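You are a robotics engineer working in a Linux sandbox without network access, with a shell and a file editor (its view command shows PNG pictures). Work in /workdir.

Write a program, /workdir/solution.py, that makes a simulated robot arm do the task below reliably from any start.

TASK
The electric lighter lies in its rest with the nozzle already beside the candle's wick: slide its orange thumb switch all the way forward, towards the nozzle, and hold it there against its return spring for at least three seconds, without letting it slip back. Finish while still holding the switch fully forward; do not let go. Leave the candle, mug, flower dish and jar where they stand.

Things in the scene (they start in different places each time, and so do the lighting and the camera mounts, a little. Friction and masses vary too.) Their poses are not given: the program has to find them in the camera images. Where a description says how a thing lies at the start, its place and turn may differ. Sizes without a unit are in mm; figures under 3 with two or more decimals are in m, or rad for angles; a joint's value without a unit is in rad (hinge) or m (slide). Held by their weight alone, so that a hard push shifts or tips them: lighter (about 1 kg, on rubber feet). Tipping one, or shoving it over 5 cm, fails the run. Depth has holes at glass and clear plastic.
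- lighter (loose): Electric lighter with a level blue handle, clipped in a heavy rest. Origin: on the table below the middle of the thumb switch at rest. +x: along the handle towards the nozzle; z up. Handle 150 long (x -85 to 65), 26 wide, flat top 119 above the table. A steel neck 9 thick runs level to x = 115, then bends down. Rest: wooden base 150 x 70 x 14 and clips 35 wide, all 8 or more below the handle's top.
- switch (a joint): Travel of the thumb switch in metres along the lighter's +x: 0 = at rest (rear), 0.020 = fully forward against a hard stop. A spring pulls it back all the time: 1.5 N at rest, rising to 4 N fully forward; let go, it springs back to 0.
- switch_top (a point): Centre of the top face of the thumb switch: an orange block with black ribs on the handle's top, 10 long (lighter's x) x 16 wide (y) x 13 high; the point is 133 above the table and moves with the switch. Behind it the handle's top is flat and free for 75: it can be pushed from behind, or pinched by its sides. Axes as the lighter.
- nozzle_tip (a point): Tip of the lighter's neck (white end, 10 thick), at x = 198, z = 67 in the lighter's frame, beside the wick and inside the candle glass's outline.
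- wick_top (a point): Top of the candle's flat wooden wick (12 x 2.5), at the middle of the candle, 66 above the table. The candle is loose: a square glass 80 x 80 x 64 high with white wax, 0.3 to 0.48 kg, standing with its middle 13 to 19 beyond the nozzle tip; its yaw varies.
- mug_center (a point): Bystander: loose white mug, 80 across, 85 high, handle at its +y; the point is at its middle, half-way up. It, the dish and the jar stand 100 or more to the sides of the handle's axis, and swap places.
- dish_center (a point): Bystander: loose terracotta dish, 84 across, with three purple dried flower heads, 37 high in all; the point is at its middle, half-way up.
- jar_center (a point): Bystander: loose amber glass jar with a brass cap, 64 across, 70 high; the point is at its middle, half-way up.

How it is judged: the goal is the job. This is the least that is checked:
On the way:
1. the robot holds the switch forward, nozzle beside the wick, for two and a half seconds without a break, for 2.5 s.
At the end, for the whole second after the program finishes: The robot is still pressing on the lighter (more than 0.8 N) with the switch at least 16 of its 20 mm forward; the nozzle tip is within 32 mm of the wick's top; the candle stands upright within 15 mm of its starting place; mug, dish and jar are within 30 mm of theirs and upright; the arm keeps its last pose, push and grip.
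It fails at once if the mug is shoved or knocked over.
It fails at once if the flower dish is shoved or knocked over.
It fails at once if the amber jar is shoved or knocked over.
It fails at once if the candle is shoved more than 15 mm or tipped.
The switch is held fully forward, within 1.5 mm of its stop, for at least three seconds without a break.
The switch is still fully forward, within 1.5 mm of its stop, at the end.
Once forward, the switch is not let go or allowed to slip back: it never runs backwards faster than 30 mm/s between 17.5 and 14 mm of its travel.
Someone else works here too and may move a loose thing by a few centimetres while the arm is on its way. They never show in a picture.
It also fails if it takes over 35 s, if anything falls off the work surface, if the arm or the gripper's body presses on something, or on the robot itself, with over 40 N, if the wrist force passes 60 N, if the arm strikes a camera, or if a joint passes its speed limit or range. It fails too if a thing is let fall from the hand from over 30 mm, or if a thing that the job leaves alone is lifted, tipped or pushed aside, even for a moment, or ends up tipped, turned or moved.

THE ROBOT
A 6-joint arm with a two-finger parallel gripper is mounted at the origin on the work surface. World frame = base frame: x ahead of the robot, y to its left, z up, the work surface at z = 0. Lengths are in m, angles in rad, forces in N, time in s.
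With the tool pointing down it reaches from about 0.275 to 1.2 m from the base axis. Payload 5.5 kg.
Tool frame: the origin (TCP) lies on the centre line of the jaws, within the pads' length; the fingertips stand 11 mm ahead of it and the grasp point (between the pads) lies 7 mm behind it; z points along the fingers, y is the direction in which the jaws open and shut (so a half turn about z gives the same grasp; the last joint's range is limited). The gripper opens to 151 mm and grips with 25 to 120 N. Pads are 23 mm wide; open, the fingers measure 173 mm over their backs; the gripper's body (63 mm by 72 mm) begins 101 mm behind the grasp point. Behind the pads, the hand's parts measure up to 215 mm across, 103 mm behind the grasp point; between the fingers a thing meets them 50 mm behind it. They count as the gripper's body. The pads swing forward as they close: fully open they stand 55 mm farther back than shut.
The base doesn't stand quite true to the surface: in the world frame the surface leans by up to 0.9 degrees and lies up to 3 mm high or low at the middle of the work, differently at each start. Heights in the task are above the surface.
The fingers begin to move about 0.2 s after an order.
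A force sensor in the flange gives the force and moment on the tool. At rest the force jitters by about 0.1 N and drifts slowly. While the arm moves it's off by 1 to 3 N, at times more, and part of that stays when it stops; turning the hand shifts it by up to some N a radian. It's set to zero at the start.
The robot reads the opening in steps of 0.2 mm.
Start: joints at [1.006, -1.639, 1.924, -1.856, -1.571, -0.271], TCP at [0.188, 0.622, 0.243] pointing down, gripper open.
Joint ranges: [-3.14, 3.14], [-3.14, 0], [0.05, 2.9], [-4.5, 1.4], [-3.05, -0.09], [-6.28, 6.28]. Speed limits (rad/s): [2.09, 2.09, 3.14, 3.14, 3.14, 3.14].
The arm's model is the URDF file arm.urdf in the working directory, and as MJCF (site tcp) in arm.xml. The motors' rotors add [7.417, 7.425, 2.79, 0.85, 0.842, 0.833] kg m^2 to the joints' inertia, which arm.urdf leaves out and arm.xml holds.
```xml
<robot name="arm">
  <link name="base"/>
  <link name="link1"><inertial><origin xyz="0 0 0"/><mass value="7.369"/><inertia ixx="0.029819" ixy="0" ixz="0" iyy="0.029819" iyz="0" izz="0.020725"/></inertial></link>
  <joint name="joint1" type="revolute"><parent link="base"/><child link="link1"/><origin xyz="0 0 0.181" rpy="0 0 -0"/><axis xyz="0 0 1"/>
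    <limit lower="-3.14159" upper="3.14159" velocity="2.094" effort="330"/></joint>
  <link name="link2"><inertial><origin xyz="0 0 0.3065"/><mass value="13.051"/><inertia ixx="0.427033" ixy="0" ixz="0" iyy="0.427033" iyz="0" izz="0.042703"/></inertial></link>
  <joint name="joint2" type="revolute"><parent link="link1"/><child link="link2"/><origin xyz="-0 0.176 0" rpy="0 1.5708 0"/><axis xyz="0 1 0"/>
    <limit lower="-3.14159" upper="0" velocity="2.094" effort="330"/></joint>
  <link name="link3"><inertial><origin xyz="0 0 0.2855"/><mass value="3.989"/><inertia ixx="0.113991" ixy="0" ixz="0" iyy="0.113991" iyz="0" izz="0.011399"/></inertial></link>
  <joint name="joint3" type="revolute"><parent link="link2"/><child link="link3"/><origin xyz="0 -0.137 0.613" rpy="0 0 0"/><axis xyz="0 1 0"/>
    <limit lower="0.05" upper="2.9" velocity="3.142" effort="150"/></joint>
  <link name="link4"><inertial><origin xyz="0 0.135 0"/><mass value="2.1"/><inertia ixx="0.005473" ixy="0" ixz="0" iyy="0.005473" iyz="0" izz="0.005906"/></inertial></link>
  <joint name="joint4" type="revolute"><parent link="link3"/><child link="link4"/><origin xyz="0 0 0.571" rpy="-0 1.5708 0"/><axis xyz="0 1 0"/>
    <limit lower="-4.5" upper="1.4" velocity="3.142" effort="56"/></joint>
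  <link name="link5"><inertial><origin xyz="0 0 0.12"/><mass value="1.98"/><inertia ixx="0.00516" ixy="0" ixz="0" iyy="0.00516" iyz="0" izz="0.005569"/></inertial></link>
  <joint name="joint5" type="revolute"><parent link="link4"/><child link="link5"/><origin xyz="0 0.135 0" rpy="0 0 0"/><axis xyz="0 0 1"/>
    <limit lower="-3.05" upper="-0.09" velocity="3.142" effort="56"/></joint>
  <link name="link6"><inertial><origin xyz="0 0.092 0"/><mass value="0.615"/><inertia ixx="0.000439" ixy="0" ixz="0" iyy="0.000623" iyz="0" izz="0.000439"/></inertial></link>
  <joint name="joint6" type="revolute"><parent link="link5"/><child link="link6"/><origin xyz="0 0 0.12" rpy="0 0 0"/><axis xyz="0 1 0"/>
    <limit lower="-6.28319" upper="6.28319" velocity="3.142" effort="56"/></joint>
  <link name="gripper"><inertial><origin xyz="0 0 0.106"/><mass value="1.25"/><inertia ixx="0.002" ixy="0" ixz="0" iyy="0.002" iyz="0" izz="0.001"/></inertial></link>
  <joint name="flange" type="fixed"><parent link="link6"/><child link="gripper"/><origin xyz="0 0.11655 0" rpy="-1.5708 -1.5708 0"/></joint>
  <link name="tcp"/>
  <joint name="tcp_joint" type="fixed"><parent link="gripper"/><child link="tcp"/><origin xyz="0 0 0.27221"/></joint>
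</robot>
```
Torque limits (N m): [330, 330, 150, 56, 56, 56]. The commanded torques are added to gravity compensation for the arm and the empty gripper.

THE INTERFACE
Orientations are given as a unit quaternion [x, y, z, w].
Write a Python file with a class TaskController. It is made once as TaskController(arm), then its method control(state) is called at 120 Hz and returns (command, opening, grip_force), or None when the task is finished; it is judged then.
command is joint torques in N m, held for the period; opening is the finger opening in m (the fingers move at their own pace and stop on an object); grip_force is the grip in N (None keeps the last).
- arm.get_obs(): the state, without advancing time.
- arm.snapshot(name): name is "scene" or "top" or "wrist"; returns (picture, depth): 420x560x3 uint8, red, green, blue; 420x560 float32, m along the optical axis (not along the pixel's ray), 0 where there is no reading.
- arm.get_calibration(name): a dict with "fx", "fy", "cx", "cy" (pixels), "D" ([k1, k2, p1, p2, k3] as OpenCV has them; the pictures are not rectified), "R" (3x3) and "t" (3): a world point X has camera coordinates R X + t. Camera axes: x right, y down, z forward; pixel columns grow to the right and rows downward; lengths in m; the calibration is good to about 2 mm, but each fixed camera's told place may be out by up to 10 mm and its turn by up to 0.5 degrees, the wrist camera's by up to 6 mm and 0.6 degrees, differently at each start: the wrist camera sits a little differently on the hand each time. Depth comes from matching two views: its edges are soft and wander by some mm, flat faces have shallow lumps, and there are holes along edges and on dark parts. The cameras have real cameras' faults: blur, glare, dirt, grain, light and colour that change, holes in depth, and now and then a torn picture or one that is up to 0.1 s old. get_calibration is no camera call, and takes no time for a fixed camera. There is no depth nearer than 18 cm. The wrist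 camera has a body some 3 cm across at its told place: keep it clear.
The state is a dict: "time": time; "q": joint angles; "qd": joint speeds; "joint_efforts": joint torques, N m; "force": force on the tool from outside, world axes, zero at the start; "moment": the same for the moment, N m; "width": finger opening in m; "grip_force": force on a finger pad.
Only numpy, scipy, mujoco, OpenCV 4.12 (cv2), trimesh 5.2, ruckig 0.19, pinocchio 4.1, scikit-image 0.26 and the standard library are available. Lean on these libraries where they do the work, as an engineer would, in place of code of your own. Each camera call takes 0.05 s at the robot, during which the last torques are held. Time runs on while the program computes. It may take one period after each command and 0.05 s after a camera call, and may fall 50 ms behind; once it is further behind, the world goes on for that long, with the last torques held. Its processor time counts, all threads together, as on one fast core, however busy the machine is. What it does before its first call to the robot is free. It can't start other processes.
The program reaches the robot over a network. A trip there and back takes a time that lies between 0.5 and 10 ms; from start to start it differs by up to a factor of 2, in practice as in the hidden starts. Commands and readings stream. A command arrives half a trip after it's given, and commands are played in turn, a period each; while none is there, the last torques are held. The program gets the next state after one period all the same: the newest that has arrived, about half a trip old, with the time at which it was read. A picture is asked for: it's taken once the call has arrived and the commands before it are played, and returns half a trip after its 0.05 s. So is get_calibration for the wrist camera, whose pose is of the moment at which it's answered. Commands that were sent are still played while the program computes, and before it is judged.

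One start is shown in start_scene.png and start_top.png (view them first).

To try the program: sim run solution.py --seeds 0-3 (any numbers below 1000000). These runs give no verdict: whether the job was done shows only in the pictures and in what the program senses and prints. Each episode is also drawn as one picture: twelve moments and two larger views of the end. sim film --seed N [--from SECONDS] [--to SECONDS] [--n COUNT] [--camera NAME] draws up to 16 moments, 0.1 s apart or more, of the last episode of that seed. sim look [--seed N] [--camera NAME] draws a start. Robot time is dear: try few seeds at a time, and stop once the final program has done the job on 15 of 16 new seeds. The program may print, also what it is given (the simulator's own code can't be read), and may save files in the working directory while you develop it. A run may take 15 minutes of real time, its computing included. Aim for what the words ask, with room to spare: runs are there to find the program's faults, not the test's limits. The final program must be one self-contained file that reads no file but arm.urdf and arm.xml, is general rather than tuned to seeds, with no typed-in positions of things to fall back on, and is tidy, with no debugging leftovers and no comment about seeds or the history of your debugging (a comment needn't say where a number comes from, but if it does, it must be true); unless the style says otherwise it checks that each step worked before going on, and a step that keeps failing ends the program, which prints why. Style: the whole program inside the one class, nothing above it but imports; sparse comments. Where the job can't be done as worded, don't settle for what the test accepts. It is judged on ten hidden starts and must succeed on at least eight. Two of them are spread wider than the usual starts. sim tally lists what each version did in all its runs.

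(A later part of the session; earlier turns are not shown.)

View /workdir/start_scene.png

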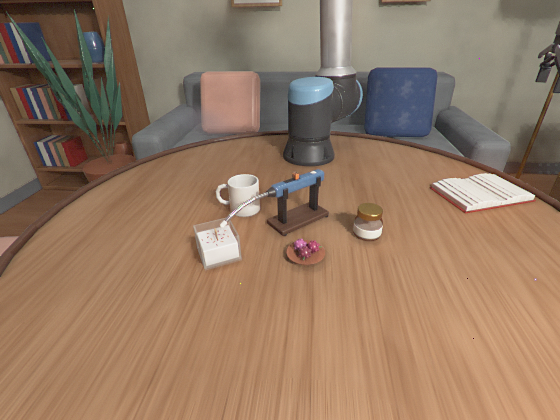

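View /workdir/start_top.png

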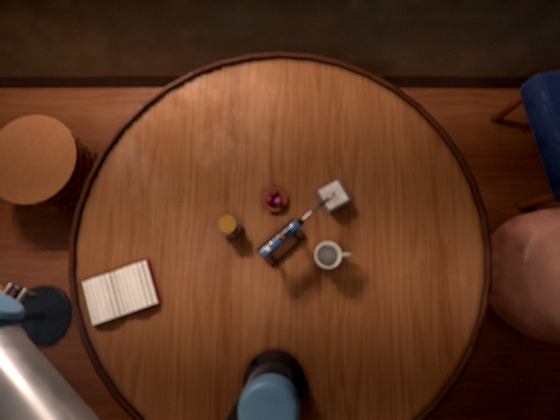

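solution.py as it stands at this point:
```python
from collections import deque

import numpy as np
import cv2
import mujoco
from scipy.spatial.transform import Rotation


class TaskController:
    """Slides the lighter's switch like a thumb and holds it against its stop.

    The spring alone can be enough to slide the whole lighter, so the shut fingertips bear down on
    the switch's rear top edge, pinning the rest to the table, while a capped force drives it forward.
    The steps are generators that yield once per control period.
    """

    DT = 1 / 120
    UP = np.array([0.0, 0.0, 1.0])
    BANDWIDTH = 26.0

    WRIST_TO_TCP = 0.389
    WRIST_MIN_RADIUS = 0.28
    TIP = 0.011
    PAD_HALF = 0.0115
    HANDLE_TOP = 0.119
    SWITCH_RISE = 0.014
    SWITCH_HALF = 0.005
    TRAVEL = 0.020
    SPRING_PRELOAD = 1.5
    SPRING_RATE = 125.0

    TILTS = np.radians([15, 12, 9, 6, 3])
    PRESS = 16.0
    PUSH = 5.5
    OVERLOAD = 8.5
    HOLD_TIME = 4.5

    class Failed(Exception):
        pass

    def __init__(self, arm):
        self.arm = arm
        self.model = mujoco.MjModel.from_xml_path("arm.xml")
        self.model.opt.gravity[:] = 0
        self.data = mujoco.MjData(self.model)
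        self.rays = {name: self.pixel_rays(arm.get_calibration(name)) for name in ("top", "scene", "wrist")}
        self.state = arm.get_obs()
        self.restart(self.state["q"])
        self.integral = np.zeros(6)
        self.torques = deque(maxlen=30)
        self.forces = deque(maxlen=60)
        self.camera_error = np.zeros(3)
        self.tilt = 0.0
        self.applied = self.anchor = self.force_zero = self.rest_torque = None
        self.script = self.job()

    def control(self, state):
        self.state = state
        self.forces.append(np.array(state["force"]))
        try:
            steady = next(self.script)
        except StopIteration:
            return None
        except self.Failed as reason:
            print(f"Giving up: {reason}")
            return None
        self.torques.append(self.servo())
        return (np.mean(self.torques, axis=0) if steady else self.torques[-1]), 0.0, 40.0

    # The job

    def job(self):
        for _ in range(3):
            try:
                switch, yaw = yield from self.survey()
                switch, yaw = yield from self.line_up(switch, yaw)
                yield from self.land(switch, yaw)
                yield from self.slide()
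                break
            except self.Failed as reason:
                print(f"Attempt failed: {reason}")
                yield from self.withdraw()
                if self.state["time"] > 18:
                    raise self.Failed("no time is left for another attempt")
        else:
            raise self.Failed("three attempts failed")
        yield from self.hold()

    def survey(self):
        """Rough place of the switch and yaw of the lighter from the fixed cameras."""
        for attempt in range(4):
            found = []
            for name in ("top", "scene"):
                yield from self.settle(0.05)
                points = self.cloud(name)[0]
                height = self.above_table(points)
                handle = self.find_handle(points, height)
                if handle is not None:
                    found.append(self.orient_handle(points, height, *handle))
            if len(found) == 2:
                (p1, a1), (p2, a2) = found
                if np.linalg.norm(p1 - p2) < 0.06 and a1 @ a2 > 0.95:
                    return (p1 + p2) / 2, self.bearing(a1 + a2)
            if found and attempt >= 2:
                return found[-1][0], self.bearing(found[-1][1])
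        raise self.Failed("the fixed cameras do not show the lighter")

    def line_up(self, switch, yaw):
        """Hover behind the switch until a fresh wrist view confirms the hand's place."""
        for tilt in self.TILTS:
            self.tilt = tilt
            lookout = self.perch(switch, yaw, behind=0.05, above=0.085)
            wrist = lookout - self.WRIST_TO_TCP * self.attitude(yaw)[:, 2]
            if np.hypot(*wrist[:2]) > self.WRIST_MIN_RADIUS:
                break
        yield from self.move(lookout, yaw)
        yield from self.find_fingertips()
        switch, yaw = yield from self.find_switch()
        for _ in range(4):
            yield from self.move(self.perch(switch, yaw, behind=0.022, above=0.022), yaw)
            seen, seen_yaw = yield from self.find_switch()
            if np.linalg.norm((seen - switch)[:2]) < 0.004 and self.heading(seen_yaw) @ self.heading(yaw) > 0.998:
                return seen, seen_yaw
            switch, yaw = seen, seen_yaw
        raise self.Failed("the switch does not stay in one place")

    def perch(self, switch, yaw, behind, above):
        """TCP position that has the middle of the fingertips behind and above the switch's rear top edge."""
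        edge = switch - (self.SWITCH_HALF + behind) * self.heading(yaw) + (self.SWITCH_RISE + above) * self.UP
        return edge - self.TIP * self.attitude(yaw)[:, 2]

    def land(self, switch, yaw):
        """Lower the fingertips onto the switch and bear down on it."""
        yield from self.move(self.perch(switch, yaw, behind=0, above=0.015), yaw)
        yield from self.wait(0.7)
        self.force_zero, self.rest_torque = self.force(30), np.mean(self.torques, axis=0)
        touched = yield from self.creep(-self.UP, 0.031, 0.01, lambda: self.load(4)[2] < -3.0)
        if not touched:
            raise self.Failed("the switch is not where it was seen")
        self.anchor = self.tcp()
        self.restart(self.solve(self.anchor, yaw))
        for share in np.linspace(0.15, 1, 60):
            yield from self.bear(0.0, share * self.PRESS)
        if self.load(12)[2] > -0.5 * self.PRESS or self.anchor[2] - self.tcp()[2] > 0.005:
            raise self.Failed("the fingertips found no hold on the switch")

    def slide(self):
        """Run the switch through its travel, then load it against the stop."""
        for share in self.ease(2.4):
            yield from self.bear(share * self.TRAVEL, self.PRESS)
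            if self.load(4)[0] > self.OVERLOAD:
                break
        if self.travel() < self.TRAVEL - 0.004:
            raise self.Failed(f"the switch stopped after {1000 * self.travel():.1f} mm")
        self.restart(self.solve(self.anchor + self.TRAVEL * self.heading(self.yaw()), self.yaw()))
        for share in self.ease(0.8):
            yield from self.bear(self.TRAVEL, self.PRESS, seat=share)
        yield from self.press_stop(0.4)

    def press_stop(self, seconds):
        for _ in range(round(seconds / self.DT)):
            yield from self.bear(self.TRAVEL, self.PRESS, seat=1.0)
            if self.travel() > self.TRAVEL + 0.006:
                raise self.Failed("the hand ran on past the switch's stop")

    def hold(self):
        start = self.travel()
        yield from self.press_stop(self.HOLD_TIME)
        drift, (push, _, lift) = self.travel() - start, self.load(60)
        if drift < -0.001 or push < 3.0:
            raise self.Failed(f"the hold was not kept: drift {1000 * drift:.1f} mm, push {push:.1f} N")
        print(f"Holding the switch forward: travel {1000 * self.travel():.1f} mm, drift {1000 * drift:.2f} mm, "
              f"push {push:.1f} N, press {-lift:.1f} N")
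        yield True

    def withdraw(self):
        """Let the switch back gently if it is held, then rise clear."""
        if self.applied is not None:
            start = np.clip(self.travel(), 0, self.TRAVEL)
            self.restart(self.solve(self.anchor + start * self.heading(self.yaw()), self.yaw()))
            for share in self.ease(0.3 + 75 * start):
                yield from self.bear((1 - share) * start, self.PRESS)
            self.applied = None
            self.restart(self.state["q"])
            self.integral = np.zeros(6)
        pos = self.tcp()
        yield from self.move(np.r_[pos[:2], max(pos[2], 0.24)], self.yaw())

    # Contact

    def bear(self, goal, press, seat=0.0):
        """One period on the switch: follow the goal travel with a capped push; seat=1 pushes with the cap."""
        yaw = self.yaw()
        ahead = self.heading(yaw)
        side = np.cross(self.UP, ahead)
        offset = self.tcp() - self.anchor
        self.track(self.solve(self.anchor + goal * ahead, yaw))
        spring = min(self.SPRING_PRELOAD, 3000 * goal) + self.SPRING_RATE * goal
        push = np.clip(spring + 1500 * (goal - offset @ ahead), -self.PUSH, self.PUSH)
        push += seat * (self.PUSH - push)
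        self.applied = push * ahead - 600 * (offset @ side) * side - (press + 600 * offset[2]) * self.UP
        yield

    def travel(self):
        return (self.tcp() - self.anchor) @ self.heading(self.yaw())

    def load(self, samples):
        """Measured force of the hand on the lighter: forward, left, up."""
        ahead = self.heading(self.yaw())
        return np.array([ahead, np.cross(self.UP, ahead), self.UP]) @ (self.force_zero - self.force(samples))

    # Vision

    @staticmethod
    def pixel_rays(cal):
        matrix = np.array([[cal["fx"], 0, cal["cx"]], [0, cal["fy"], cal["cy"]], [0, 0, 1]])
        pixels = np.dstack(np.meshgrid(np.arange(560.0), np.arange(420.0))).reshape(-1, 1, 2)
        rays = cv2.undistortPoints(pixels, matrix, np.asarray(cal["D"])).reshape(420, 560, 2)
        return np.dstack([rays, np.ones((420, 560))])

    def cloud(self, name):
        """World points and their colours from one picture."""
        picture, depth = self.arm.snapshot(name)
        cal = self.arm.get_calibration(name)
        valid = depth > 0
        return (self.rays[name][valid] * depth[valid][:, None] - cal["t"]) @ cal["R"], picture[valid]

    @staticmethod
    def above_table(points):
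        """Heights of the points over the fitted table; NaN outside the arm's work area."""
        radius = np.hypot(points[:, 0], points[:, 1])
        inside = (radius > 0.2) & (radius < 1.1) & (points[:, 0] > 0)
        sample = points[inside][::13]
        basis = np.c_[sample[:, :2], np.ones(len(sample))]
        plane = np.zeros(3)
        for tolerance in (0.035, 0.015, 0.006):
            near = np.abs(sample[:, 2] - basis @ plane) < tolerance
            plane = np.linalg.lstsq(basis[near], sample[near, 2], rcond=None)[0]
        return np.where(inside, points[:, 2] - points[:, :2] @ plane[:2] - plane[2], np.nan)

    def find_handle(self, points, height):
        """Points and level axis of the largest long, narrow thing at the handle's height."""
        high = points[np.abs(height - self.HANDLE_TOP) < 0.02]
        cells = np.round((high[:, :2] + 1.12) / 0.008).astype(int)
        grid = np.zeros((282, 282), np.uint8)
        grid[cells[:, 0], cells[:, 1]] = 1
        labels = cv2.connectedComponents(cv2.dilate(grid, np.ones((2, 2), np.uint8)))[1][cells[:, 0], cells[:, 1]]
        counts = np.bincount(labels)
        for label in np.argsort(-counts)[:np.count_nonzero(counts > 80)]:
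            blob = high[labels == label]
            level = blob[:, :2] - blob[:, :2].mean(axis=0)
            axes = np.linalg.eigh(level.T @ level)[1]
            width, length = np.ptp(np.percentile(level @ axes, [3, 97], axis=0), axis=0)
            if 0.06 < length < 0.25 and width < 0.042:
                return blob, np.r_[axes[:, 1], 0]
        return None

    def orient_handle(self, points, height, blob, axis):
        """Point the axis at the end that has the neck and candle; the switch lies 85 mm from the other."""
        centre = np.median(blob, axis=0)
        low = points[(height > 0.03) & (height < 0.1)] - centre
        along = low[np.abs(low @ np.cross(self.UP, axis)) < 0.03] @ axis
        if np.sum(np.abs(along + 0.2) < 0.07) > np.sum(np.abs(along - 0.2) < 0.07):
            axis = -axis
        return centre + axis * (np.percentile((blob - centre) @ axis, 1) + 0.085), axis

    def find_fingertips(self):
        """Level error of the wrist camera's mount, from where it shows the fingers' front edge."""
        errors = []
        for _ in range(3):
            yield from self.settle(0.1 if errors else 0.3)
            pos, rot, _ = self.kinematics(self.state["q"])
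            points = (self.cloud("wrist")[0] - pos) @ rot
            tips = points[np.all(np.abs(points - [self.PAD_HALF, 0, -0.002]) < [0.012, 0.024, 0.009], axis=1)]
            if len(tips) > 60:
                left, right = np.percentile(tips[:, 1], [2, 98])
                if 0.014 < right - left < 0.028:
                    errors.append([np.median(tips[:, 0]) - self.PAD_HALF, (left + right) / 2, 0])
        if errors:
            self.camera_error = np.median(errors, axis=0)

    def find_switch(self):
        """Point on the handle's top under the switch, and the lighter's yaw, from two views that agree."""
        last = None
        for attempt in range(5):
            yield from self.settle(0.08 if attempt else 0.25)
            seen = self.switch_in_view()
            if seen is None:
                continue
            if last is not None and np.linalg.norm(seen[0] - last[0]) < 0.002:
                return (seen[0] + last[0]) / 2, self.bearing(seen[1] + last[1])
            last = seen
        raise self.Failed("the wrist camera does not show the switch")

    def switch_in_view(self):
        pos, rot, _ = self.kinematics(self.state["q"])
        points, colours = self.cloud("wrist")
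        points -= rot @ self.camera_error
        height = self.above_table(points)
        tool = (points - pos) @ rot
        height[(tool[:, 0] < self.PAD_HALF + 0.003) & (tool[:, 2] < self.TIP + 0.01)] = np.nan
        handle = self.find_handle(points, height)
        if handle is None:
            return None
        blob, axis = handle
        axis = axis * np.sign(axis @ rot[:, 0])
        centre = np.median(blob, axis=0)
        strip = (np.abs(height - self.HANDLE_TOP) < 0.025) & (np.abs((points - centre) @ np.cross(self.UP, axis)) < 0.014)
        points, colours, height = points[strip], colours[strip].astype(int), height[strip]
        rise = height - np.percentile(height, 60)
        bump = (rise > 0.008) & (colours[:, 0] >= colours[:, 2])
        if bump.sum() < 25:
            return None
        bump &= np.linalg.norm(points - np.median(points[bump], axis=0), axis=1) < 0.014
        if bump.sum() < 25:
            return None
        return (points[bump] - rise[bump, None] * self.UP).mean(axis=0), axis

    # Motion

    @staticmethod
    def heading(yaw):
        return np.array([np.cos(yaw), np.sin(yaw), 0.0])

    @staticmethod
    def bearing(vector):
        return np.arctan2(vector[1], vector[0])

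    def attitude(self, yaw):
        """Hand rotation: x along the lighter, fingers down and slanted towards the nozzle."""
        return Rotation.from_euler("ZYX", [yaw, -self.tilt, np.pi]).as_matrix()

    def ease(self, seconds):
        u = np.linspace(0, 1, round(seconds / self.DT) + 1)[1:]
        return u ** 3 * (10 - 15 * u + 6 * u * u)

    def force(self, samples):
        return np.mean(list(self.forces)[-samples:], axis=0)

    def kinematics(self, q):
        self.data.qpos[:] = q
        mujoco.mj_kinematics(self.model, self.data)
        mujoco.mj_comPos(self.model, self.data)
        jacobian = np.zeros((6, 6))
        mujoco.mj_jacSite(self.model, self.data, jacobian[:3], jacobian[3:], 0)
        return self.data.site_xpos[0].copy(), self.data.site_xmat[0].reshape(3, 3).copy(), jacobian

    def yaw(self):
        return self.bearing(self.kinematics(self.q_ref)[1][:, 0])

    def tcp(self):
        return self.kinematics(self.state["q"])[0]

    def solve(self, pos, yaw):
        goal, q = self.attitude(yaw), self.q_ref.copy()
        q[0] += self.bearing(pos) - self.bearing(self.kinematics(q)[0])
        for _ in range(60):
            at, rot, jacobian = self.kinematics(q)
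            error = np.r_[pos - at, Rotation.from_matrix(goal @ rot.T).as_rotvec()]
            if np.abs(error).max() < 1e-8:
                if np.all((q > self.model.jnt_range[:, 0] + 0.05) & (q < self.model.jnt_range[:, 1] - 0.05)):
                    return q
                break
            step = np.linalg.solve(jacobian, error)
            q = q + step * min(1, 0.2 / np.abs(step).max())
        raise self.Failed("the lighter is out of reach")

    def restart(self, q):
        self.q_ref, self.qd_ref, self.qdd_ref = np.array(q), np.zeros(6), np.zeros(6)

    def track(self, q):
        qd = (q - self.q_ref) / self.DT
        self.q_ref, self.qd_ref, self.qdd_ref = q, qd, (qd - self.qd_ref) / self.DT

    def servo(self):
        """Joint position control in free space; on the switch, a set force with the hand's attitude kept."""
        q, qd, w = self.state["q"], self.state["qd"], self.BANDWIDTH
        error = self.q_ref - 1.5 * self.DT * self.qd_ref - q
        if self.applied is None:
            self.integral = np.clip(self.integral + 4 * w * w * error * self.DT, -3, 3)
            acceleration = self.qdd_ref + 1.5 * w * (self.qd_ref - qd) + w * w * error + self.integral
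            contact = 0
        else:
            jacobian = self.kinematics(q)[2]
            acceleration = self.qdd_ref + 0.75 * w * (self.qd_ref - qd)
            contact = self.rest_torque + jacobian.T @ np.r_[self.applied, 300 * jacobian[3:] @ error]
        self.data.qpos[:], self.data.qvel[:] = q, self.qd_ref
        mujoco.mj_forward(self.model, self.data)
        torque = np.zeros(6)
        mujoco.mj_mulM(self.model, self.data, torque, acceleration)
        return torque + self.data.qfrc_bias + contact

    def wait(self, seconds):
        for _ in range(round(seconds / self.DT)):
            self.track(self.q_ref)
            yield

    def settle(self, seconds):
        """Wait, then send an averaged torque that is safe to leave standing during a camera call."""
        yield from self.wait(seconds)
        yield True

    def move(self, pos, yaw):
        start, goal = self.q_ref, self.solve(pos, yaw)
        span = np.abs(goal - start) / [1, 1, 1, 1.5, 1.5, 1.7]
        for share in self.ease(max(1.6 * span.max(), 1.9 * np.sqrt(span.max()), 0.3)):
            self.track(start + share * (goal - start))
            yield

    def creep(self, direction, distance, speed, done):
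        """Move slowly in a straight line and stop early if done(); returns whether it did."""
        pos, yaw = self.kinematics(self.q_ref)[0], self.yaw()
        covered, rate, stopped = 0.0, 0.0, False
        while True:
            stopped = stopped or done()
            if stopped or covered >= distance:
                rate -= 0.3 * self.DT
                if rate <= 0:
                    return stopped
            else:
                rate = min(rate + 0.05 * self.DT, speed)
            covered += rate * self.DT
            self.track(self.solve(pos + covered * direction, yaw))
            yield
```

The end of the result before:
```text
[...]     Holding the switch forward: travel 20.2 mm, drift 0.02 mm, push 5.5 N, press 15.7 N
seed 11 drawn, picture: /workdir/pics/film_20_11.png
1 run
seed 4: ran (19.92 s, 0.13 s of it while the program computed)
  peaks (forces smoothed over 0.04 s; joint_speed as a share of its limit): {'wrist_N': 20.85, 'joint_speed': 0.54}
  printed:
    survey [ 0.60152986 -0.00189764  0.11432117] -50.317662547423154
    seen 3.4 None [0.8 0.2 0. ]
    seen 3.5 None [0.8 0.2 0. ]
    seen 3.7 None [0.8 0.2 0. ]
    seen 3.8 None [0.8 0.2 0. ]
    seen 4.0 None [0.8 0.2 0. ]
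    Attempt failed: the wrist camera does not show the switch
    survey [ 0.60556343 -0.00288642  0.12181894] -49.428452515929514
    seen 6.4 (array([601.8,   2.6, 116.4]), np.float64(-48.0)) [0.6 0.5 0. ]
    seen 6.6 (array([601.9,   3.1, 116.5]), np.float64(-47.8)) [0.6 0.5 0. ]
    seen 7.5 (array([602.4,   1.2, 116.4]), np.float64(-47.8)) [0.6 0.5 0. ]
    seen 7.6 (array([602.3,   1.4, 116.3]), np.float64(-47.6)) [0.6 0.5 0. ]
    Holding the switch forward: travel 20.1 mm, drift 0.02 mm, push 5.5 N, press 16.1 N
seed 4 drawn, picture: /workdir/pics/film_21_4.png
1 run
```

```bash
cd /workdir; python - <<'E'
s=open('solution.py').read()
a='''        strip = (np.abs(height - self.HANDLE_TOP) < 0.025) & (np.abs((points - centre) @ np.cross(self.UP, axis)) < 0.014)
'''
assert a in s
s=s.replace(a,'''        aside = (points - centre) @ np.cross(self.UP, axis)
        strip = (np.abs(height - self.HANDLE_TOP) < 0.025) & (np.abs(aside) < 0.014)
''')
s=s.replace('''        """Hover behind the switch until a fresh wrist view confirms the hand's place."""''','''        """Tilt the hand as far as the reach allows and hover behind the switch until two places agree on it."""''').replace("until two places agree on it","until its place is confirmed")
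open('solution.py','w').write(s)
E
cat solution.py; sim run solution.py --seeds 100-107
```

```text
from collections import deque

import numpy as np
import cv2
import mujoco
from scipy.spatial.transform import Rotation


class TaskController:
    """Slides the lighter's switch like a thumb and holds it against its stop.

    The spring alone can be enough to slide the whole lighter, so the shut fingertips bear down on
    the switch's rear top edge, pinning the rest to the table, while a capped force drives it forward.
    The steps are generators that yield once per control period.
    """

    DT = 1 / 120
    UP = np.array([0.0, 0.0, 1.0])
    BANDWIDTH = 26.0

    WRIST_TO_TCP = 0.389
    WRIST_MIN_RADIUS = 0.28
    TIP = 0.011
    PAD_HALF = 0.0115
    HANDLE_TOP = 0.119
    SWITCH_RISE = 0.014
    SWITCH_HALF = 0.005
    TRAVEL = 0.020
    SPRING_PRELOAD = 1.5
    SPRING_RATE = 125.0

    TILTS = np.radians([15, 12, 9, 6, 3])
    PRESS = 16.0
    PUSH = 5.5
    OVERLOAD = 8.5
    HOLD_TIME = 4.5

    class Failed(Exception):
        pass

    def __init__(self, arm):
        self.arm = arm
        self.model = mujoco.MjModel.from_xml_path("arm.xml")
        self.model.opt.gravity[:] = 0
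        self.data = mujoco.MjData(self.model)
        self.rays = {name: self.pixel_rays(arm.get_calibration(name)) for name in ("top", "scene", "wrist")}
        self.state = arm.get_obs()
        self.restart(self.state["q"])
        self.integral = np.zeros(6)
        self.torques = deque(maxlen=30)
        self.forces = deque(maxlen=60)
        self.camera_error = np.zeros(3)
        self.tilt = 0.0
        self.applied = self.anchor = self.force_zero = self.rest_torque = None
        self.script = self.job()

    def control(self, state):
        self.state = state
        self.forces.append(np.array(state["force"]))
        try:
            steady = next(self.script)
        except StopIteration:
            return None
        except self.Failed as reason:
            print(f"Giving up: {reason}")
            return None
        self.torques.append(self.servo())
        return (np.mean(self.torques, axis=0) if steady else self.torques[-1]), 0.0, 40.0

    # The job

    def job(self):
        for _ in range(3):
            try:
                switch, yaw = yield from self.survey()
                switch, yaw = yield from self.line_up(switch, yaw)
                yield from self.land(switch, yaw)
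                yield from self.slide()
                break
            except self.Failed as reason:
                print(f"Attempt failed: {reason}")
                yield from self.withdraw()
                if self.state["time"] > 18:
                    raise self.Failed("no time is left for another attempt")
        else:
            raise self.Failed("three attempts failed")
        yield from self.hold()

    def survey(self):
        """Rough place of the switch and yaw of the lighter from the fixed cameras."""
        for attempt in range(4):
            found = []
            for name in ("top", "scene"):
                yield from self.settle(0.05)
                points = self.cloud(name)[0]
                height = self.above_table(points)
                handle = self.find_handle(points, height)
                if handle is not None:
                    found.append(self.orient_handle(points, height, *handle))
            if len(found) == 2:
                (p1, a1), (p2, a2) = found
                if np.linalg.norm(p1 - p2) < 0.06 and a1 @ a2 > 0.95:
                    return (p1 + p2) / 2, self.bearing(a1 + a2)
            if found and attempt >= 2:
                return found[-1][0], self.bearing(found[-1][1])
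        raise self.Failed("the fixed cameras do not show the lighter")

    def line_up(self, switch, yaw):
        """Tilt the hand as far as the reach allows and hover behind the switch until its place is confirmed."""
        for tilt in self.TILTS:
            self.tilt = tilt
            lookout = self.perch(switch, yaw, behind=0.05, above=0.085)
            wrist = lookout - self.WRIST_TO_TCP * self.attitude(yaw)[:, 2]
            if np.hypot(*wrist[:2]) > self.WRIST_MIN_RADIUS:
                break
        yield from self.move(lookout, yaw)
        yield from self.find_fingertips()
        switch, yaw = yield from self.find_switch()
        for _ in range(4):
            yield from self.move(self.perch(switch, yaw, behind=0.022, above=0.022), yaw)
            seen, seen_yaw = yield from self.find_switch()
            if np.linalg.norm((seen - switch)[:2]) < 0.004 and self.heading(seen_yaw) @ self.heading(yaw) > 0.998:
                return seen, seen_yaw
            switch, yaw = seen, seen_yaw
        raise self.Failed("the switch does not stay in one place")

    def perch(self, switch, yaw, behind, above):
        """TCP position that has the middle of the fingertips behind and above the switch's rear top edge."""
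        edge = switch - (self.SWITCH_HALF + behind) * self.heading(yaw) + (self.SWITCH_RISE + above) * self.UP
        return edge - self.TIP * self.attitude(yaw)[:, 2]

    def land(self, switch, yaw):
        """Lower the fingertips onto the switch and bear down on it."""
        yield from self.move(self.perch(switch, yaw, behind=0, above=0.015), yaw)
        yield from self.wait(0.7)
        self.force_zero, self.rest_torque = self.force(30), np.mean(self.torques, axis=0)
        touched = yield from self.creep(-self.UP, 0.031, 0.01, lambda: self.load(4)[2] < -3.0)
        if not touched:
            raise self.Failed("the switch is not where it was seen")
        self.anchor = self.tcp()
        self.restart(self.solve(self.anchor, yaw))
        for share in np.linspace(0.15, 1, 60):
            yield from self.bear(0.0, share * self.PRESS)
        if self.load(12)[2] > -0.5 * self.PRESS or self.anchor[2] - self.tcp()[2] > 0.005:
            raise self.Failed("the fingertips found no hold on the switch")

    def slide(self):
        """Run the switch through its travel, then load it against the stop."""
        for share in self.ease(2.4):
            yield from self.bear(share * self.TRAVEL, self.PRESS)
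            if self.load(4)[0] > self.OVERLOAD:
                break
        if self.travel() < self.TRAVEL - 0.004:
            raise self.Failed(f"the switch stopped after {1000 * self.travel():.1f} mm")
        self.restart(self.solve(self.anchor + self.TRAVEL * self.heading(self.yaw()), self.yaw()))
        for share in self.ease(0.8):
            yield from self.bear(self.TRAVEL, self.PRESS, seat=share)
        yield from self.press_stop(0.4)

    def press_stop(self, seconds):
        for _ in range(round(seconds / self.DT)):
            yield from self.bear(self.TRAVEL, self.PRESS, seat=1.0)
            if self.travel() > self.TRAVEL + 0.006:
                raise self.Failed("the hand ran on past the switch's stop")

    def hold(self):
        start = self.travel()
        yield from self.press_stop(self.HOLD_TIME)
        drift, (push, _, lift) = self.travel() - start, self.load(60)
        if drift < -0.001 or push < 3.0:
            raise self.Failed(f"the hold was not kept: drift {1000 * drift:.1f} mm, push {push:.1f} N")
        print(f"Holding the switch forward: travel {1000 * self.travel():.1f} mm, drift {1000 * drift:.2f} mm, "
              f"push {push:.1f} N, press {-lift:.1f} N")
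        yield True

    def withdraw(self):
        """Let the switch back gently if it is held, then rise clear."""
        if self.applied is not None:
            start = np.clip(self.travel(), 0, self.TRAVEL)
            self.restart(self.solve(self.anchor + start * self.heading(self.yaw()), self.yaw()))
            for share in self.ease(0.3 + 75 * start):
                yield from self.bear((1 - share) * start, self.PRESS)
            self.applied = None
            self.restart(self.state["q"])
            self.integral = np.zeros(6)
        pos = self.tcp()
        yield from self.move(np.r_[pos[:2], max(pos[2], 0.24)], self.yaw())

    # Contact

    def bear(self, goal, press, seat=0.0):
        """One period on the switch: follow the goal travel with a capped push; seat=1 pushes with the cap."""
        yaw = self.yaw()
        ahead = self.heading(yaw)
        side = np.cross(self.UP, ahead)
        offset = self.tcp() - self.anchor
        self.track(self.solve(self.anchor + goal * ahead, yaw))
        spring = min(self.SPRING_PRELOAD, 3000 * goal) + self.SPRING_RATE * goal
        push = np.clip(spring + 1500 * (goal - offset @ ahead), -self.PUSH, self.PUSH)
        push += seat * (self.PUSH - push)
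        self.applied = push * ahead - 600 * (offset @ side) * side - (press + 600 * offset[2]) * self.UP
        yield

    def travel(self):
        return (self.tcp() - self.anchor) @ self.heading(self.yaw())

    def load(self, samples):
        """Measured force of the hand on the lighter: forward, left, up."""
        ahead = self.heading(self.yaw())
        return np.array([ahead, np.cross(self.UP, ahead), self.UP]) @ (self.force_zero - self.force(samples))

    # Vision

    @staticmethod
    def pixel_rays(cal):
        matrix = np.array([[cal["fx"], 0, cal["cx"]], [0, cal["fy"], cal["cy"]], [0, 0, 1]])
        pixels = np.dstack(np.meshgrid(np.arange(560.0), np.arange(420.0))).reshape(-1, 1, 2)
        rays = cv2.undistortPoints(pixels, matrix, np.asarray(cal["D"])).reshape(420, 560, 2)
        return np.dstack([rays, np.ones((420, 560))])

    def cloud(self, name):
        """World points and their colours from one picture."""
        picture, depth = self.arm.snapshot(name)
        cal = self.arm.get_calibration(name)
        valid = depth > 0
        return (self.rays[name][valid] * depth[valid][:, None] - cal["t"]) @ cal["R"], picture[valid]

    @staticmethod
    def above_table(points):
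        """Heights of the points over the fitted table; NaN outside the arm's work area."""
        radius = np.hypot(points[:, 0], points[:, 1])
        inside = (radius > 0.2) & (radius < 1.1) & (points[:, 0] > 0)
        sample = points[inside][::13]
        basis = np.c_[sample[:, :2], np.ones(len(sample))]
        plane = np.zeros(3)
        for tolerance in (0.035, 0.015, 0.006):
            near = np.abs(sample[:, 2] - basis @ plane) < tolerance
            plane = np.linalg.lstsq(basis[near], sample[near, 2], rcond=None)[0]
        return np.where(inside, points[:, 2] - points[:, :2] @ plane[:2] - plane[2], np.nan)

    def find_handle(self, points, height):
        """Points and level axis of the largest long, narrow thing at the handle's height."""
        high = points[np.abs(height - self.HANDLE_TOP) < 0.02]
        cells = np.round((high[:, :2] + 1.12) / 0.008).astype(int)
        grid = np.zeros((282, 282), np.uint8)
        grid[cells[:, 0], cells[:, 1]] = 1
        labels = cv2.connectedComponents(cv2.dilate(grid, np.ones((2, 2), np.uint8)))[1][cells[:, 0], cells[:, 1]]
        counts = np.bincount(labels)
        for label in np.argsort(-counts)[:np.count_nonzero(counts > 80)]:
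            blob = high[labels == label]
            level = blob[:, :2] - blob[:, :2].mean(axis=0)
            axes = np.linalg.eigh(level.T @ level)[1]
            width, length = np.ptp(np.percentile(level @ axes, [3, 97], axis=0), axis=0)
            if 0.06 < length < 0.25 and width < 0.042:
                return blob, np.r_[axes[:, 1], 0]
        return None

    def orient_handle(self, points, height, blob, axis):
        """Point the axis at the end that has the neck and candle; the switch lies 85 mm from the other."""
        centre = np.median(blob, axis=0)
        low = points[(height > 0.03) & (height < 0.1)] - centre
        along = low[np.abs(low @ np.cross(self.UP, axis)) < 0.03] @ axis
        if np.sum(np.abs(along + 0.2) < 0.07) > np.sum(np.abs(along - 0.2) < 0.07):
            axis = -axis
        return centre + axis * (np.percentile((blob - centre) @ axis, 1) + 0.085), axis

    def find_fingertips(self):
        """Level error of the wrist camera's mount, from where it shows the fingers' front edge."""
        errors = []
        for _ in range(3):
            yield from self.settle(0.1 if errors else 0.3)
            pos, rot, _ = self.kinematics(self.state["q"])
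            points = (self.cloud("wrist")[0] - pos) @ rot
            tips = points[np.all(np.abs(points - [self.PAD_HALF, 0, -0.002]) < [0.012, 0.024, 0.009], axis=1)]
            if len(tips) > 60:
                left, right = np.percentile(tips[:, 1], [2, 98])
                if 0.014 < right - left < 0.028:
                    errors.append([np.median(tips[:, 0]) - self.PAD_HALF, (left + right) / 2, 0])
        if errors:
            self.camera_error = np.median(errors, axis=0)

    def find_switch(self):
        """Point on the handle's top under the switch, and the lighter's yaw, from two views that agree."""
        last = None
        for attempt in range(5):
            yield from self.settle(0.08 if attempt else 0.25)
            seen = self.switch_in_view()
            if seen is None:
                continue
            if last is not None and np.linalg.norm(seen[0] - last[0]) < 0.002:
                return (seen[0] + last[0]) / 2, self.bearing(seen[1] + last[1])
            last = seen
        raise self.Failed("the wrist camera does not show the switch")

    def switch_in_view(self):
        pos, rot, _ = self.kinematics(self.state["q"])
        points, colours = self.cloud("wrist")
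        points -= rot @ self.camera_error
        height = self.above_table(points)
        tool = (points - pos) @ rot
        height[(tool[:, 0] < self.PAD_HALF + 0.003) & (tool[:, 2] < self.TIP + 0.01)] = np.nan
        handle = self.find_handle(points, height)
        if handle is None:
            return None
        blob, axis = handle
        axis = axis * np.sign(axis @ rot[:, 0])
        centre = np.median(blob, axis=0)
        aside = (points - centre) @ np.cross(self.UP, axis)
        strip = (np.abs(height - self.HANDLE_TOP) < 0.025) & (np.abs(aside) < 0.014)
        points, colours, height = points[strip], colours[strip].astype(int), height[strip]
        rise = height - np.percentile(height, 60)
        bump = (rise > 0.008) & (colours[:, 0] >= colours[:, 2])
        if bump.sum() < 25:
            return None
        bump &= np.linalg.norm(points - np.median(points[bump], axis=0), axis=1) < 0.014
        if bump.sum() < 25:
            return None
        return (points[bump] - rise[bump, None] * self.UP).mean(axis=0), axis

    # Motion

    @staticmethod
    def heading(yaw):
        return np.array([np.cos(yaw), np.sin(yaw), 0.0])

    @staticmethod
    def bearing(vector):
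        return np.arctan2(vector[1], vector[0])

    def attitude(self, yaw):
        """Hand rotation: x along the lighter, fingers down and slanted towards the nozzle."""
        return Rotation.from_euler("ZYX", [yaw, -self.tilt, np.pi]).as_matrix()

    def ease(self, seconds):
        u = np.linspace(0, 1, round(seconds / self.DT) + 1)[1:]
        return u ** 3 * (10 - 15 * u + 6 * u * u)

    def force(self, samples):
        return np.mean(list(self.forces)[-samples:], axis=0)

    def kinematics(self, q):
        self.data.qpos[:] = q
        mujoco.mj_kinematics(self.model, self.data)
        mujoco.mj_comPos(self.model, self.data)
        jacobian = np.zeros((6, 6))
        mujoco.mj_jacSite(self.model, self.data, jacobian[:3], jacobian[3:], 0)
        return self.data.site_xpos[0].copy(), self.data.site_xmat[0].reshape(3, 3).copy(), jacobian

    def yaw(self):
        return self.bearing(self.kinematics(self.q_ref)[1][:, 0])

    def tcp(self):
        return self.kinematics(self.state["q"])[0]

    def solve(self, pos, yaw):
        goal, q = self.attitude(yaw), self.q_ref.copy()
        q[0] += self.bearing(pos) - self.bearing(self.kinematics(q)[0])
        for _ in range(60):
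            at, rot, jacobian = self.kinematics(q)
            error = np.r_[pos - at, Rotation.from_matrix(goal @ rot.T).as_rotvec()]
            if np.abs(error).max() < 1e-8:
                if np.all((q > self.model.jnt_range[:, 0] + 0.05) & (q < self.model.jnt_range[:, 1] - 0.05)):
                    return q
                break
            step = np.linalg.solve(jacobian, error)
            q = q + step * min(1, 0.2 / np.abs(step).max())
        raise self.Failed("the lighter is out of reach")

    def restart(self, q):
        self.q_ref, self.qd_ref, self.qdd_ref = np.array(q), np.zeros(6), np.zeros(6)

    def track(self, q):
        qd = (q - self.q_ref) / self.DT
        self.q_ref, self.qd_ref, self.qdd_ref = q, qd, (qd - self.qd_ref) / self.DT

    def servo(self):
        """Joint position control in free space; on the switch, a set force with the hand's attitude kept."""
        q, qd, w = self.state["q"], self.state["qd"], self.BANDWIDTH
        error = self.q_ref - 1.5 * self.DT * self.qd_ref - q
        if self.applied is None:
            self.integral = np.clip(self.integral + 4 * w * w * error * self.DT, -3, 3)
            acceleration = self.qdd_ref + 1.5 * w * (self.qd_ref - qd) + w * w * error + self.integral
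            contact = 0
        else:
            jacobian = self.kinematics(q)[2]
            acceleration = self.qdd_ref + 0.75 * w * (self.qd_ref - qd)
            contact = self.rest_torque + jacobian.T @ np.r_[self.applied, 300 * jacobian[3:] @ error]
        self.data.qpos[:], self.data.qvel[:] = q, self.qd_ref
        mujoco.mj_forward(self.model, self.data)
        torque = np.zeros(6)
        mujoco.mj_mulM(self.model, self.data, torque, acceleration)
        return torque + self.data.qfrc_bias + contact

    def wait(self, seconds):
        for _ in range(round(seconds / self.DT)):
            self.track(self.q_ref)
            yield

    def settle(self, seconds):
        """Wait, then send an averaged torque that is safe to leave standing during a camera call."""
        yield from self.wait(seconds)
        yield True

    def move(self, pos, yaw):
        start, goal = self.q_ref, self.solve(pos, yaw)
        span = np.abs(goal - start) / [1, 1, 1, 1.5, 1.5, 1.7]
        for share in self.ease(max(1.6 * span.max(), 1.9 * np.sqrt(span.max()), 0.3)):
            self.track(start + share * (goal - start))
            yield

    def creep(self, direction, distance, speed, done):
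        """Move slowly in a straight line and stop early if done(); returns whether it did."""
        pos, yaw = self.kinematics(self.q_ref)[0], self.yaw()
        covered, rate, stopped = 0.0, 0.0, False
        while True:
            stopped = stopped or done()
            if stopped or covered >= distance:
                rate -= 0.3 * self.DT
                if rate <= 0:
                    return stopped
            else:
                rate = min(rate + 0.05 * self.DT, speed)
            covered += rate * self.DT
            self.track(self.solve(pos + covered * direction, yaw))
            yield
seed 100: ran (16.98 s, 0.06 s of it while the program computed)
  peaks (forces smoothed over 0.04 s; joint_speed as a share of its limit): {'wrist_N': 19.31, 'joint_speed': 0.48}
  printed:
    Holding the switch forward: travel 20.0 mm, drift -0.01 mm, push 5.5 N, press 15.3 N
seed 101: ran (17.77 s, 0.05 s of it while the program computed)
  peaks (forces smoothed over 0.04 s; joint_speed as a share of its limit): {'wrist_N': 20.07, 'joint_speed': 0.56}
  printed:
    Holding the switch forward: travel 20.2 mm, drift 0.01 mm, push 5.7 N, press 15.6 N
seed 102: ran (17.18 s, 0.05 s of it while the program computed)
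  peaks (forces smoothed over 0.04 s; joint_speed as a share of its limit): {'wrist_N': 19.08, 'joint_speed': 0.56}
  printed:
    Holding the switch forward: travel 20.1 mm, drift 0.01 mm, push 5.6 N, press 15.4 N
seed 103: ran (18.46 s, 0.06 s of it while the program computed)
  peaks (forces smoothed over 0.04 s; joint_speed as a share of its limit): {'wrist_N': 19.81, 'joint_speed': 0.56}
  printed:
    Holding the switch forward: travel 20.2 mm, drift 0.03 mm, push 5.6 N, press 15.5 N
seed 104: ran (16.99 s, 0.05 s of it while the program computed)
  peaks (forces smoothed over 0.04 s; joint_speed as a share of its limit): {'wrist_N': 19.05, 'joint_speed': 0.43}
  printed:
    Holding the switch forward: travel 20.1 mm, drift 0.02 mm, push 5.6 N, press 15.7 N
seed 105: ran (17.1 s, 0.05 s of it while the program computed)
  peaks (forces smoothed over 0.04 s; joint_speed as a share of its limit): {'wrist_N': 19.07, 'joint_speed': 0.49}
  printed:
    Holding the switch forward: travel 20.1 mm, drift 0.01 mm, push 5.6 N, press 15.5 N
seed 106: ran (17.99 s, 0.05 s of it while the program computed)
  peaks (forces smoothed over 0.04 s; joint_speed as a share of its limit): {'wrist_N': 19.31, 'joint_speed': 0.56}
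  printed:
    Holding the switch forward: travel 20.1 mm, drift 0.02 mm, push 5.3 N, press 15.5 N
seed 107: ran (17.61 s, 0.05 s of it while the program computed)
  peaks (forces smoothed over 0.04 s; joint_speed as a share of its limit): {'wrist_N': 19.7, 'joint_speed': 0.56}
  printed:
    Holding the switch forward: travel 20.2 mm, drift 0.02 mm, push 5.7 N, press 15.8 N
seed 100 drawn, picture: /workdir/pics/film_29_100.png
seed 101 drawn, picture: /workdir/pics/film_29_101.png
seed 102 drawn, picture: /workdir/pics/film_29_102.png
seed 103 drawn, picture: /workdir/pics/film_29_103.png
seed 104 drawn, picture: /workdir/pics/film_29_104.png
seed 105 drawn, picture: /workdir/pics/film_29_105.png
seed 106 drawn, picture: /workdir/pics/film_29_106.png
seed 107 drawn, picture: /workdir/pics/film_29_107.png
8 run
```

```bash
cd /workdir; sim run solution.py --seeds 108-115 | grep -v drawn; python - <<'E'
import cv2,glob,numpy as np
T=[];S=[]
for k in range(100,116):
    im=cv2.imread(glob.glob(f'pics/film_*_{k}.png')[0])
    T.append(cv2.resize(im[675:955,215:375],None,fx=1.5,fy=1.5))
    a=im[60:200,70:240];b=im[510:650,970:1140]; S.append(cv2.resize(np.hstack([a,b]),None,fx=1.4,fy=1.4))
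cv2.imwrite('pics/a.png',np.vstack([np.hstack(T[:8]),np.hstack(T[8:])]))
cv2.imwrite('pics/b.png',np.vstack([np.hstack(S[i:i+4]) for i in range(0,16,4)]))
E
sim tally solution.py
```

View /workdir/pics/a.png

View /workdir/pics/b.png

```text
seed 108: ran (16.87 s, 0.05 s of it while the program computed)
  peaks (forces smoothed over 0.04 s; joint_speed as a share of its limit): {'wrist_N': 19.4, 'joint_speed': 0.48}
  printed:
    Holding the switch forward: travel 20.0 mm, drift 0.01 mm, push 5.6 N, press 15.9 N
seed 109: ran (17.22 s, 0.06 s of it while the program computed)
  peaks (forces smoothed over 0.04 s; joint_speed as a share of its limit): {'wrist_N': 19.11, 'joint_speed': 0.49}
  printed:
    Holding the switch forward: travel 20.1 mm, drift 0.04 mm, push 5.4 N, press 16.0 N
seed 110: ran (17.82 s, 0.06 s of it while the program computed)
  peaks (forces smoothed over 0.04 s; joint_speed as a share of its limit): {'wrist_N': 19.26, 'joint_speed': 0.54}
  printed:
    Holding the switch forward: travel 20.1 mm, drift 0.01 mm, push 5.7 N, press 16.0 N
seed 111: ran (18.22 s, 0.06 s of it while the program computed)
  peaks (forces smoothed over 0.04 s; joint_speed as a share of its limit): {'wrist_N': 19.7, 'joint_speed': 0.56}
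  printed:
    Holding the switch forward: travel 20.2 mm, drift 0.03 mm, push 5.5 N, press 15.5 N
seed 112: ran (17.11 s)
  peaks (forces smoothed over 0.04 s; joint_speed as a share of its limit): {'wrist_N': 20.3, 'joint_speed': 0.54}
  printed:
    Holding the switch forward: travel 20.2 mm, drift 0.01 mm, push 5.7 N, press 15.9 N
seed 113: ran (18.07 s)
  peaks (forces smoothed over 0.04 s; joint_speed as a share of its limit): {'wrist_N': 19.43, 'joint_speed': 0.56}
  printed:
    Holding the switch forward: travel 20.2 mm, drift 0.04 mm, push 5.4 N, press 15.7 N
seed 114: ran (18.32 s, 0.26 s of it while the program computed)
  peaks (forces smoothed over 0.04 s; joint_speed as a share of its limit): {'wrist_N': 19.55, 'joint_speed': 0.56}
  printed:
    Holding the switch forward: travel 20.1 mm, drift 0.02 mm, push 5.3 N, press 15.6 N
seed 115: ran (16.78 s, 0.05 s of it while the program computed)
  peaks (forces smoothed over 0.04 s; joint_speed as a share of its limit): {'wrist_N': 19.18, 'joint_speed': 0.55}
  printed:
    Holding the switch forward: travel 20.1 mm, drift 0.02 mm, push 5.5 N, press 15.9 N
8 run
version 1, probe.py: 6 runs, on seeds 0-5; peak wrist force 0 N, highest fall 0 mm, largest shift of a thing to be left alone 0 mm
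version 2, base.py: 3 runs, on seeds 0-2; peak wrist force 8 N, highest fall 0 mm, largest shift of a thing to be left alone 0 mm
version 3, dev.py: 2 runs, on seeds 3-4; peak wrist force 10 N, highest fall 0 mm, largest shift of a thing to be left alone 0 mm
version 4, dev.py: 2 runs, on seeds 3-4; peak wrist force 20 N, highest fall 0 mm, largest shift of a thing to be left alone 0 mm
version 5, dev.py: 6 runs, on seeds 5-10; peak wrist force 20 N, highest fall 0 mm, largest shift of a thing to be left alone 0 mm
version 6, fa.py: 1 runs, on seeds 11; peak wrist force 20 N, highest fall 0 mm, largest shift of a thing to be left alone 0 mm
version 7, fb.py: 1 runs, on seeds 4; peak wrist force 21 N, highest fall 0 mm, largest shift of a thing to be left alone 0 mm
version 8, solution.py as it stands: 16 runs, on seeds 100-115; peak wrist force 20 N, highest fall 0 mm, largest shift of a thing to be left alone 0 mm
```

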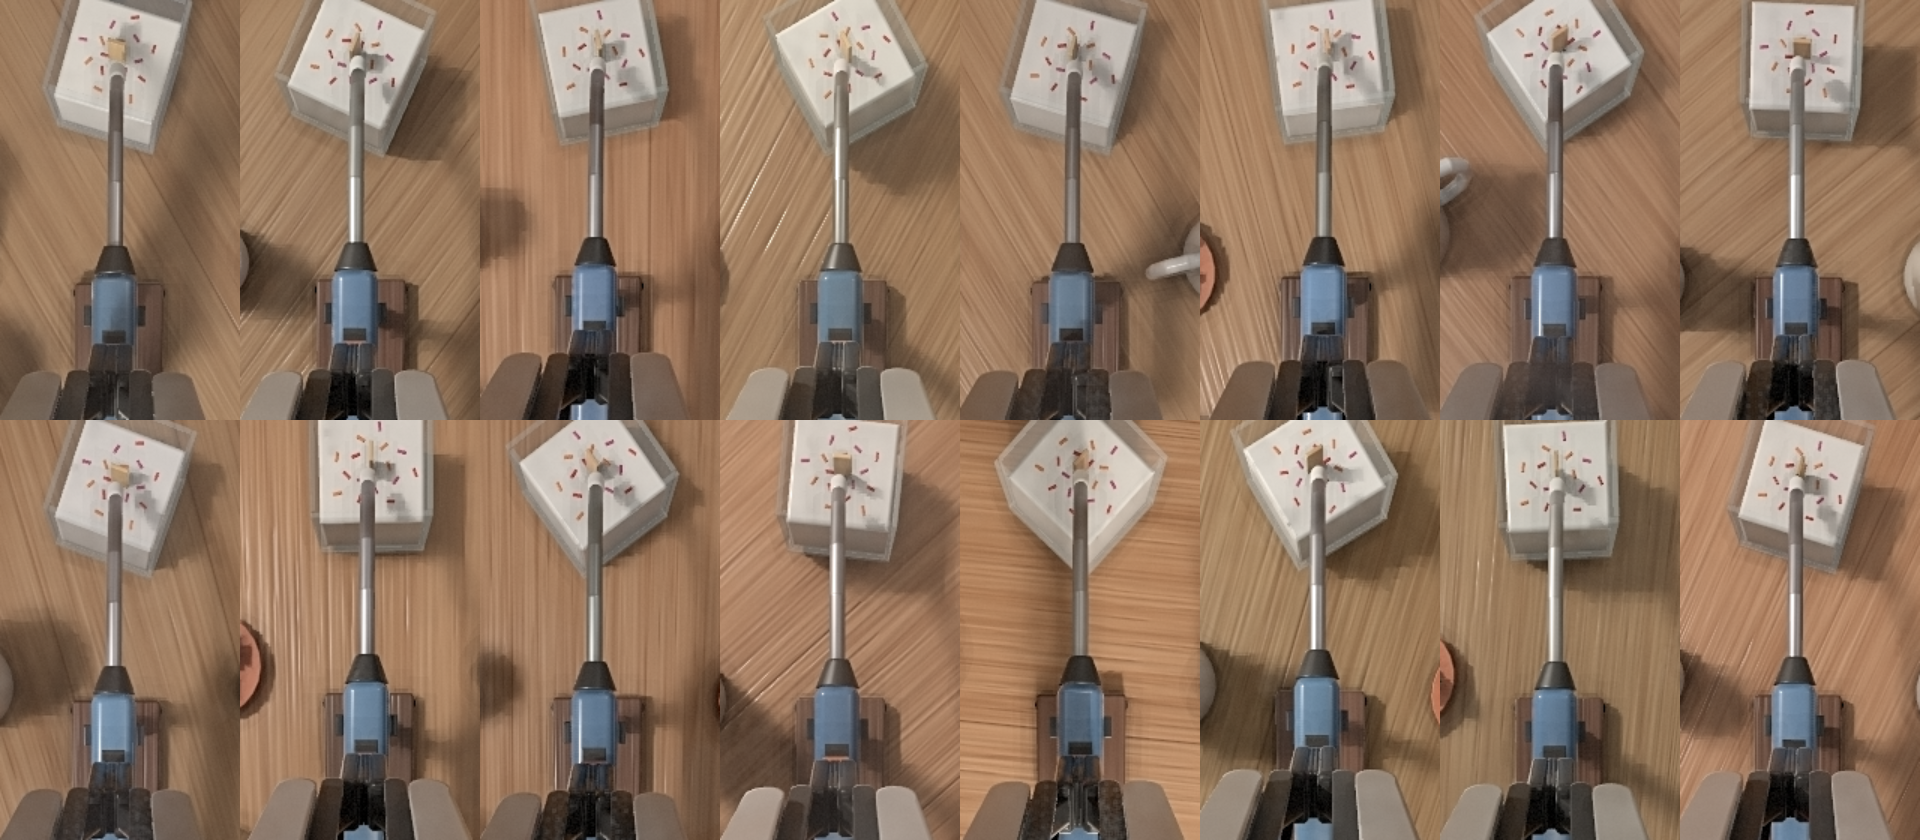

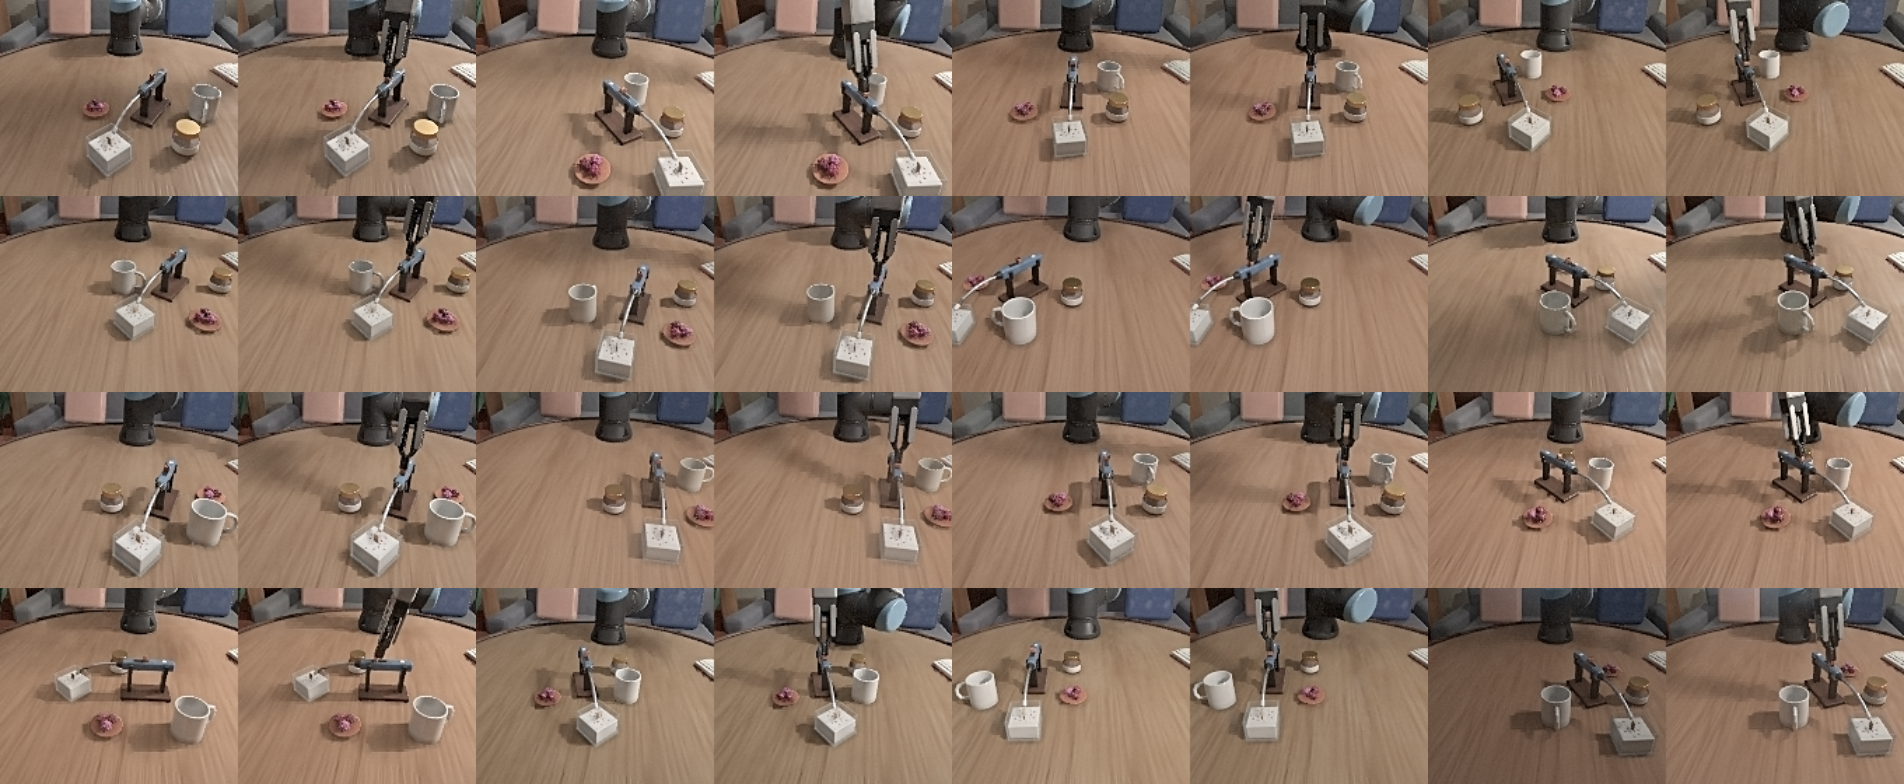

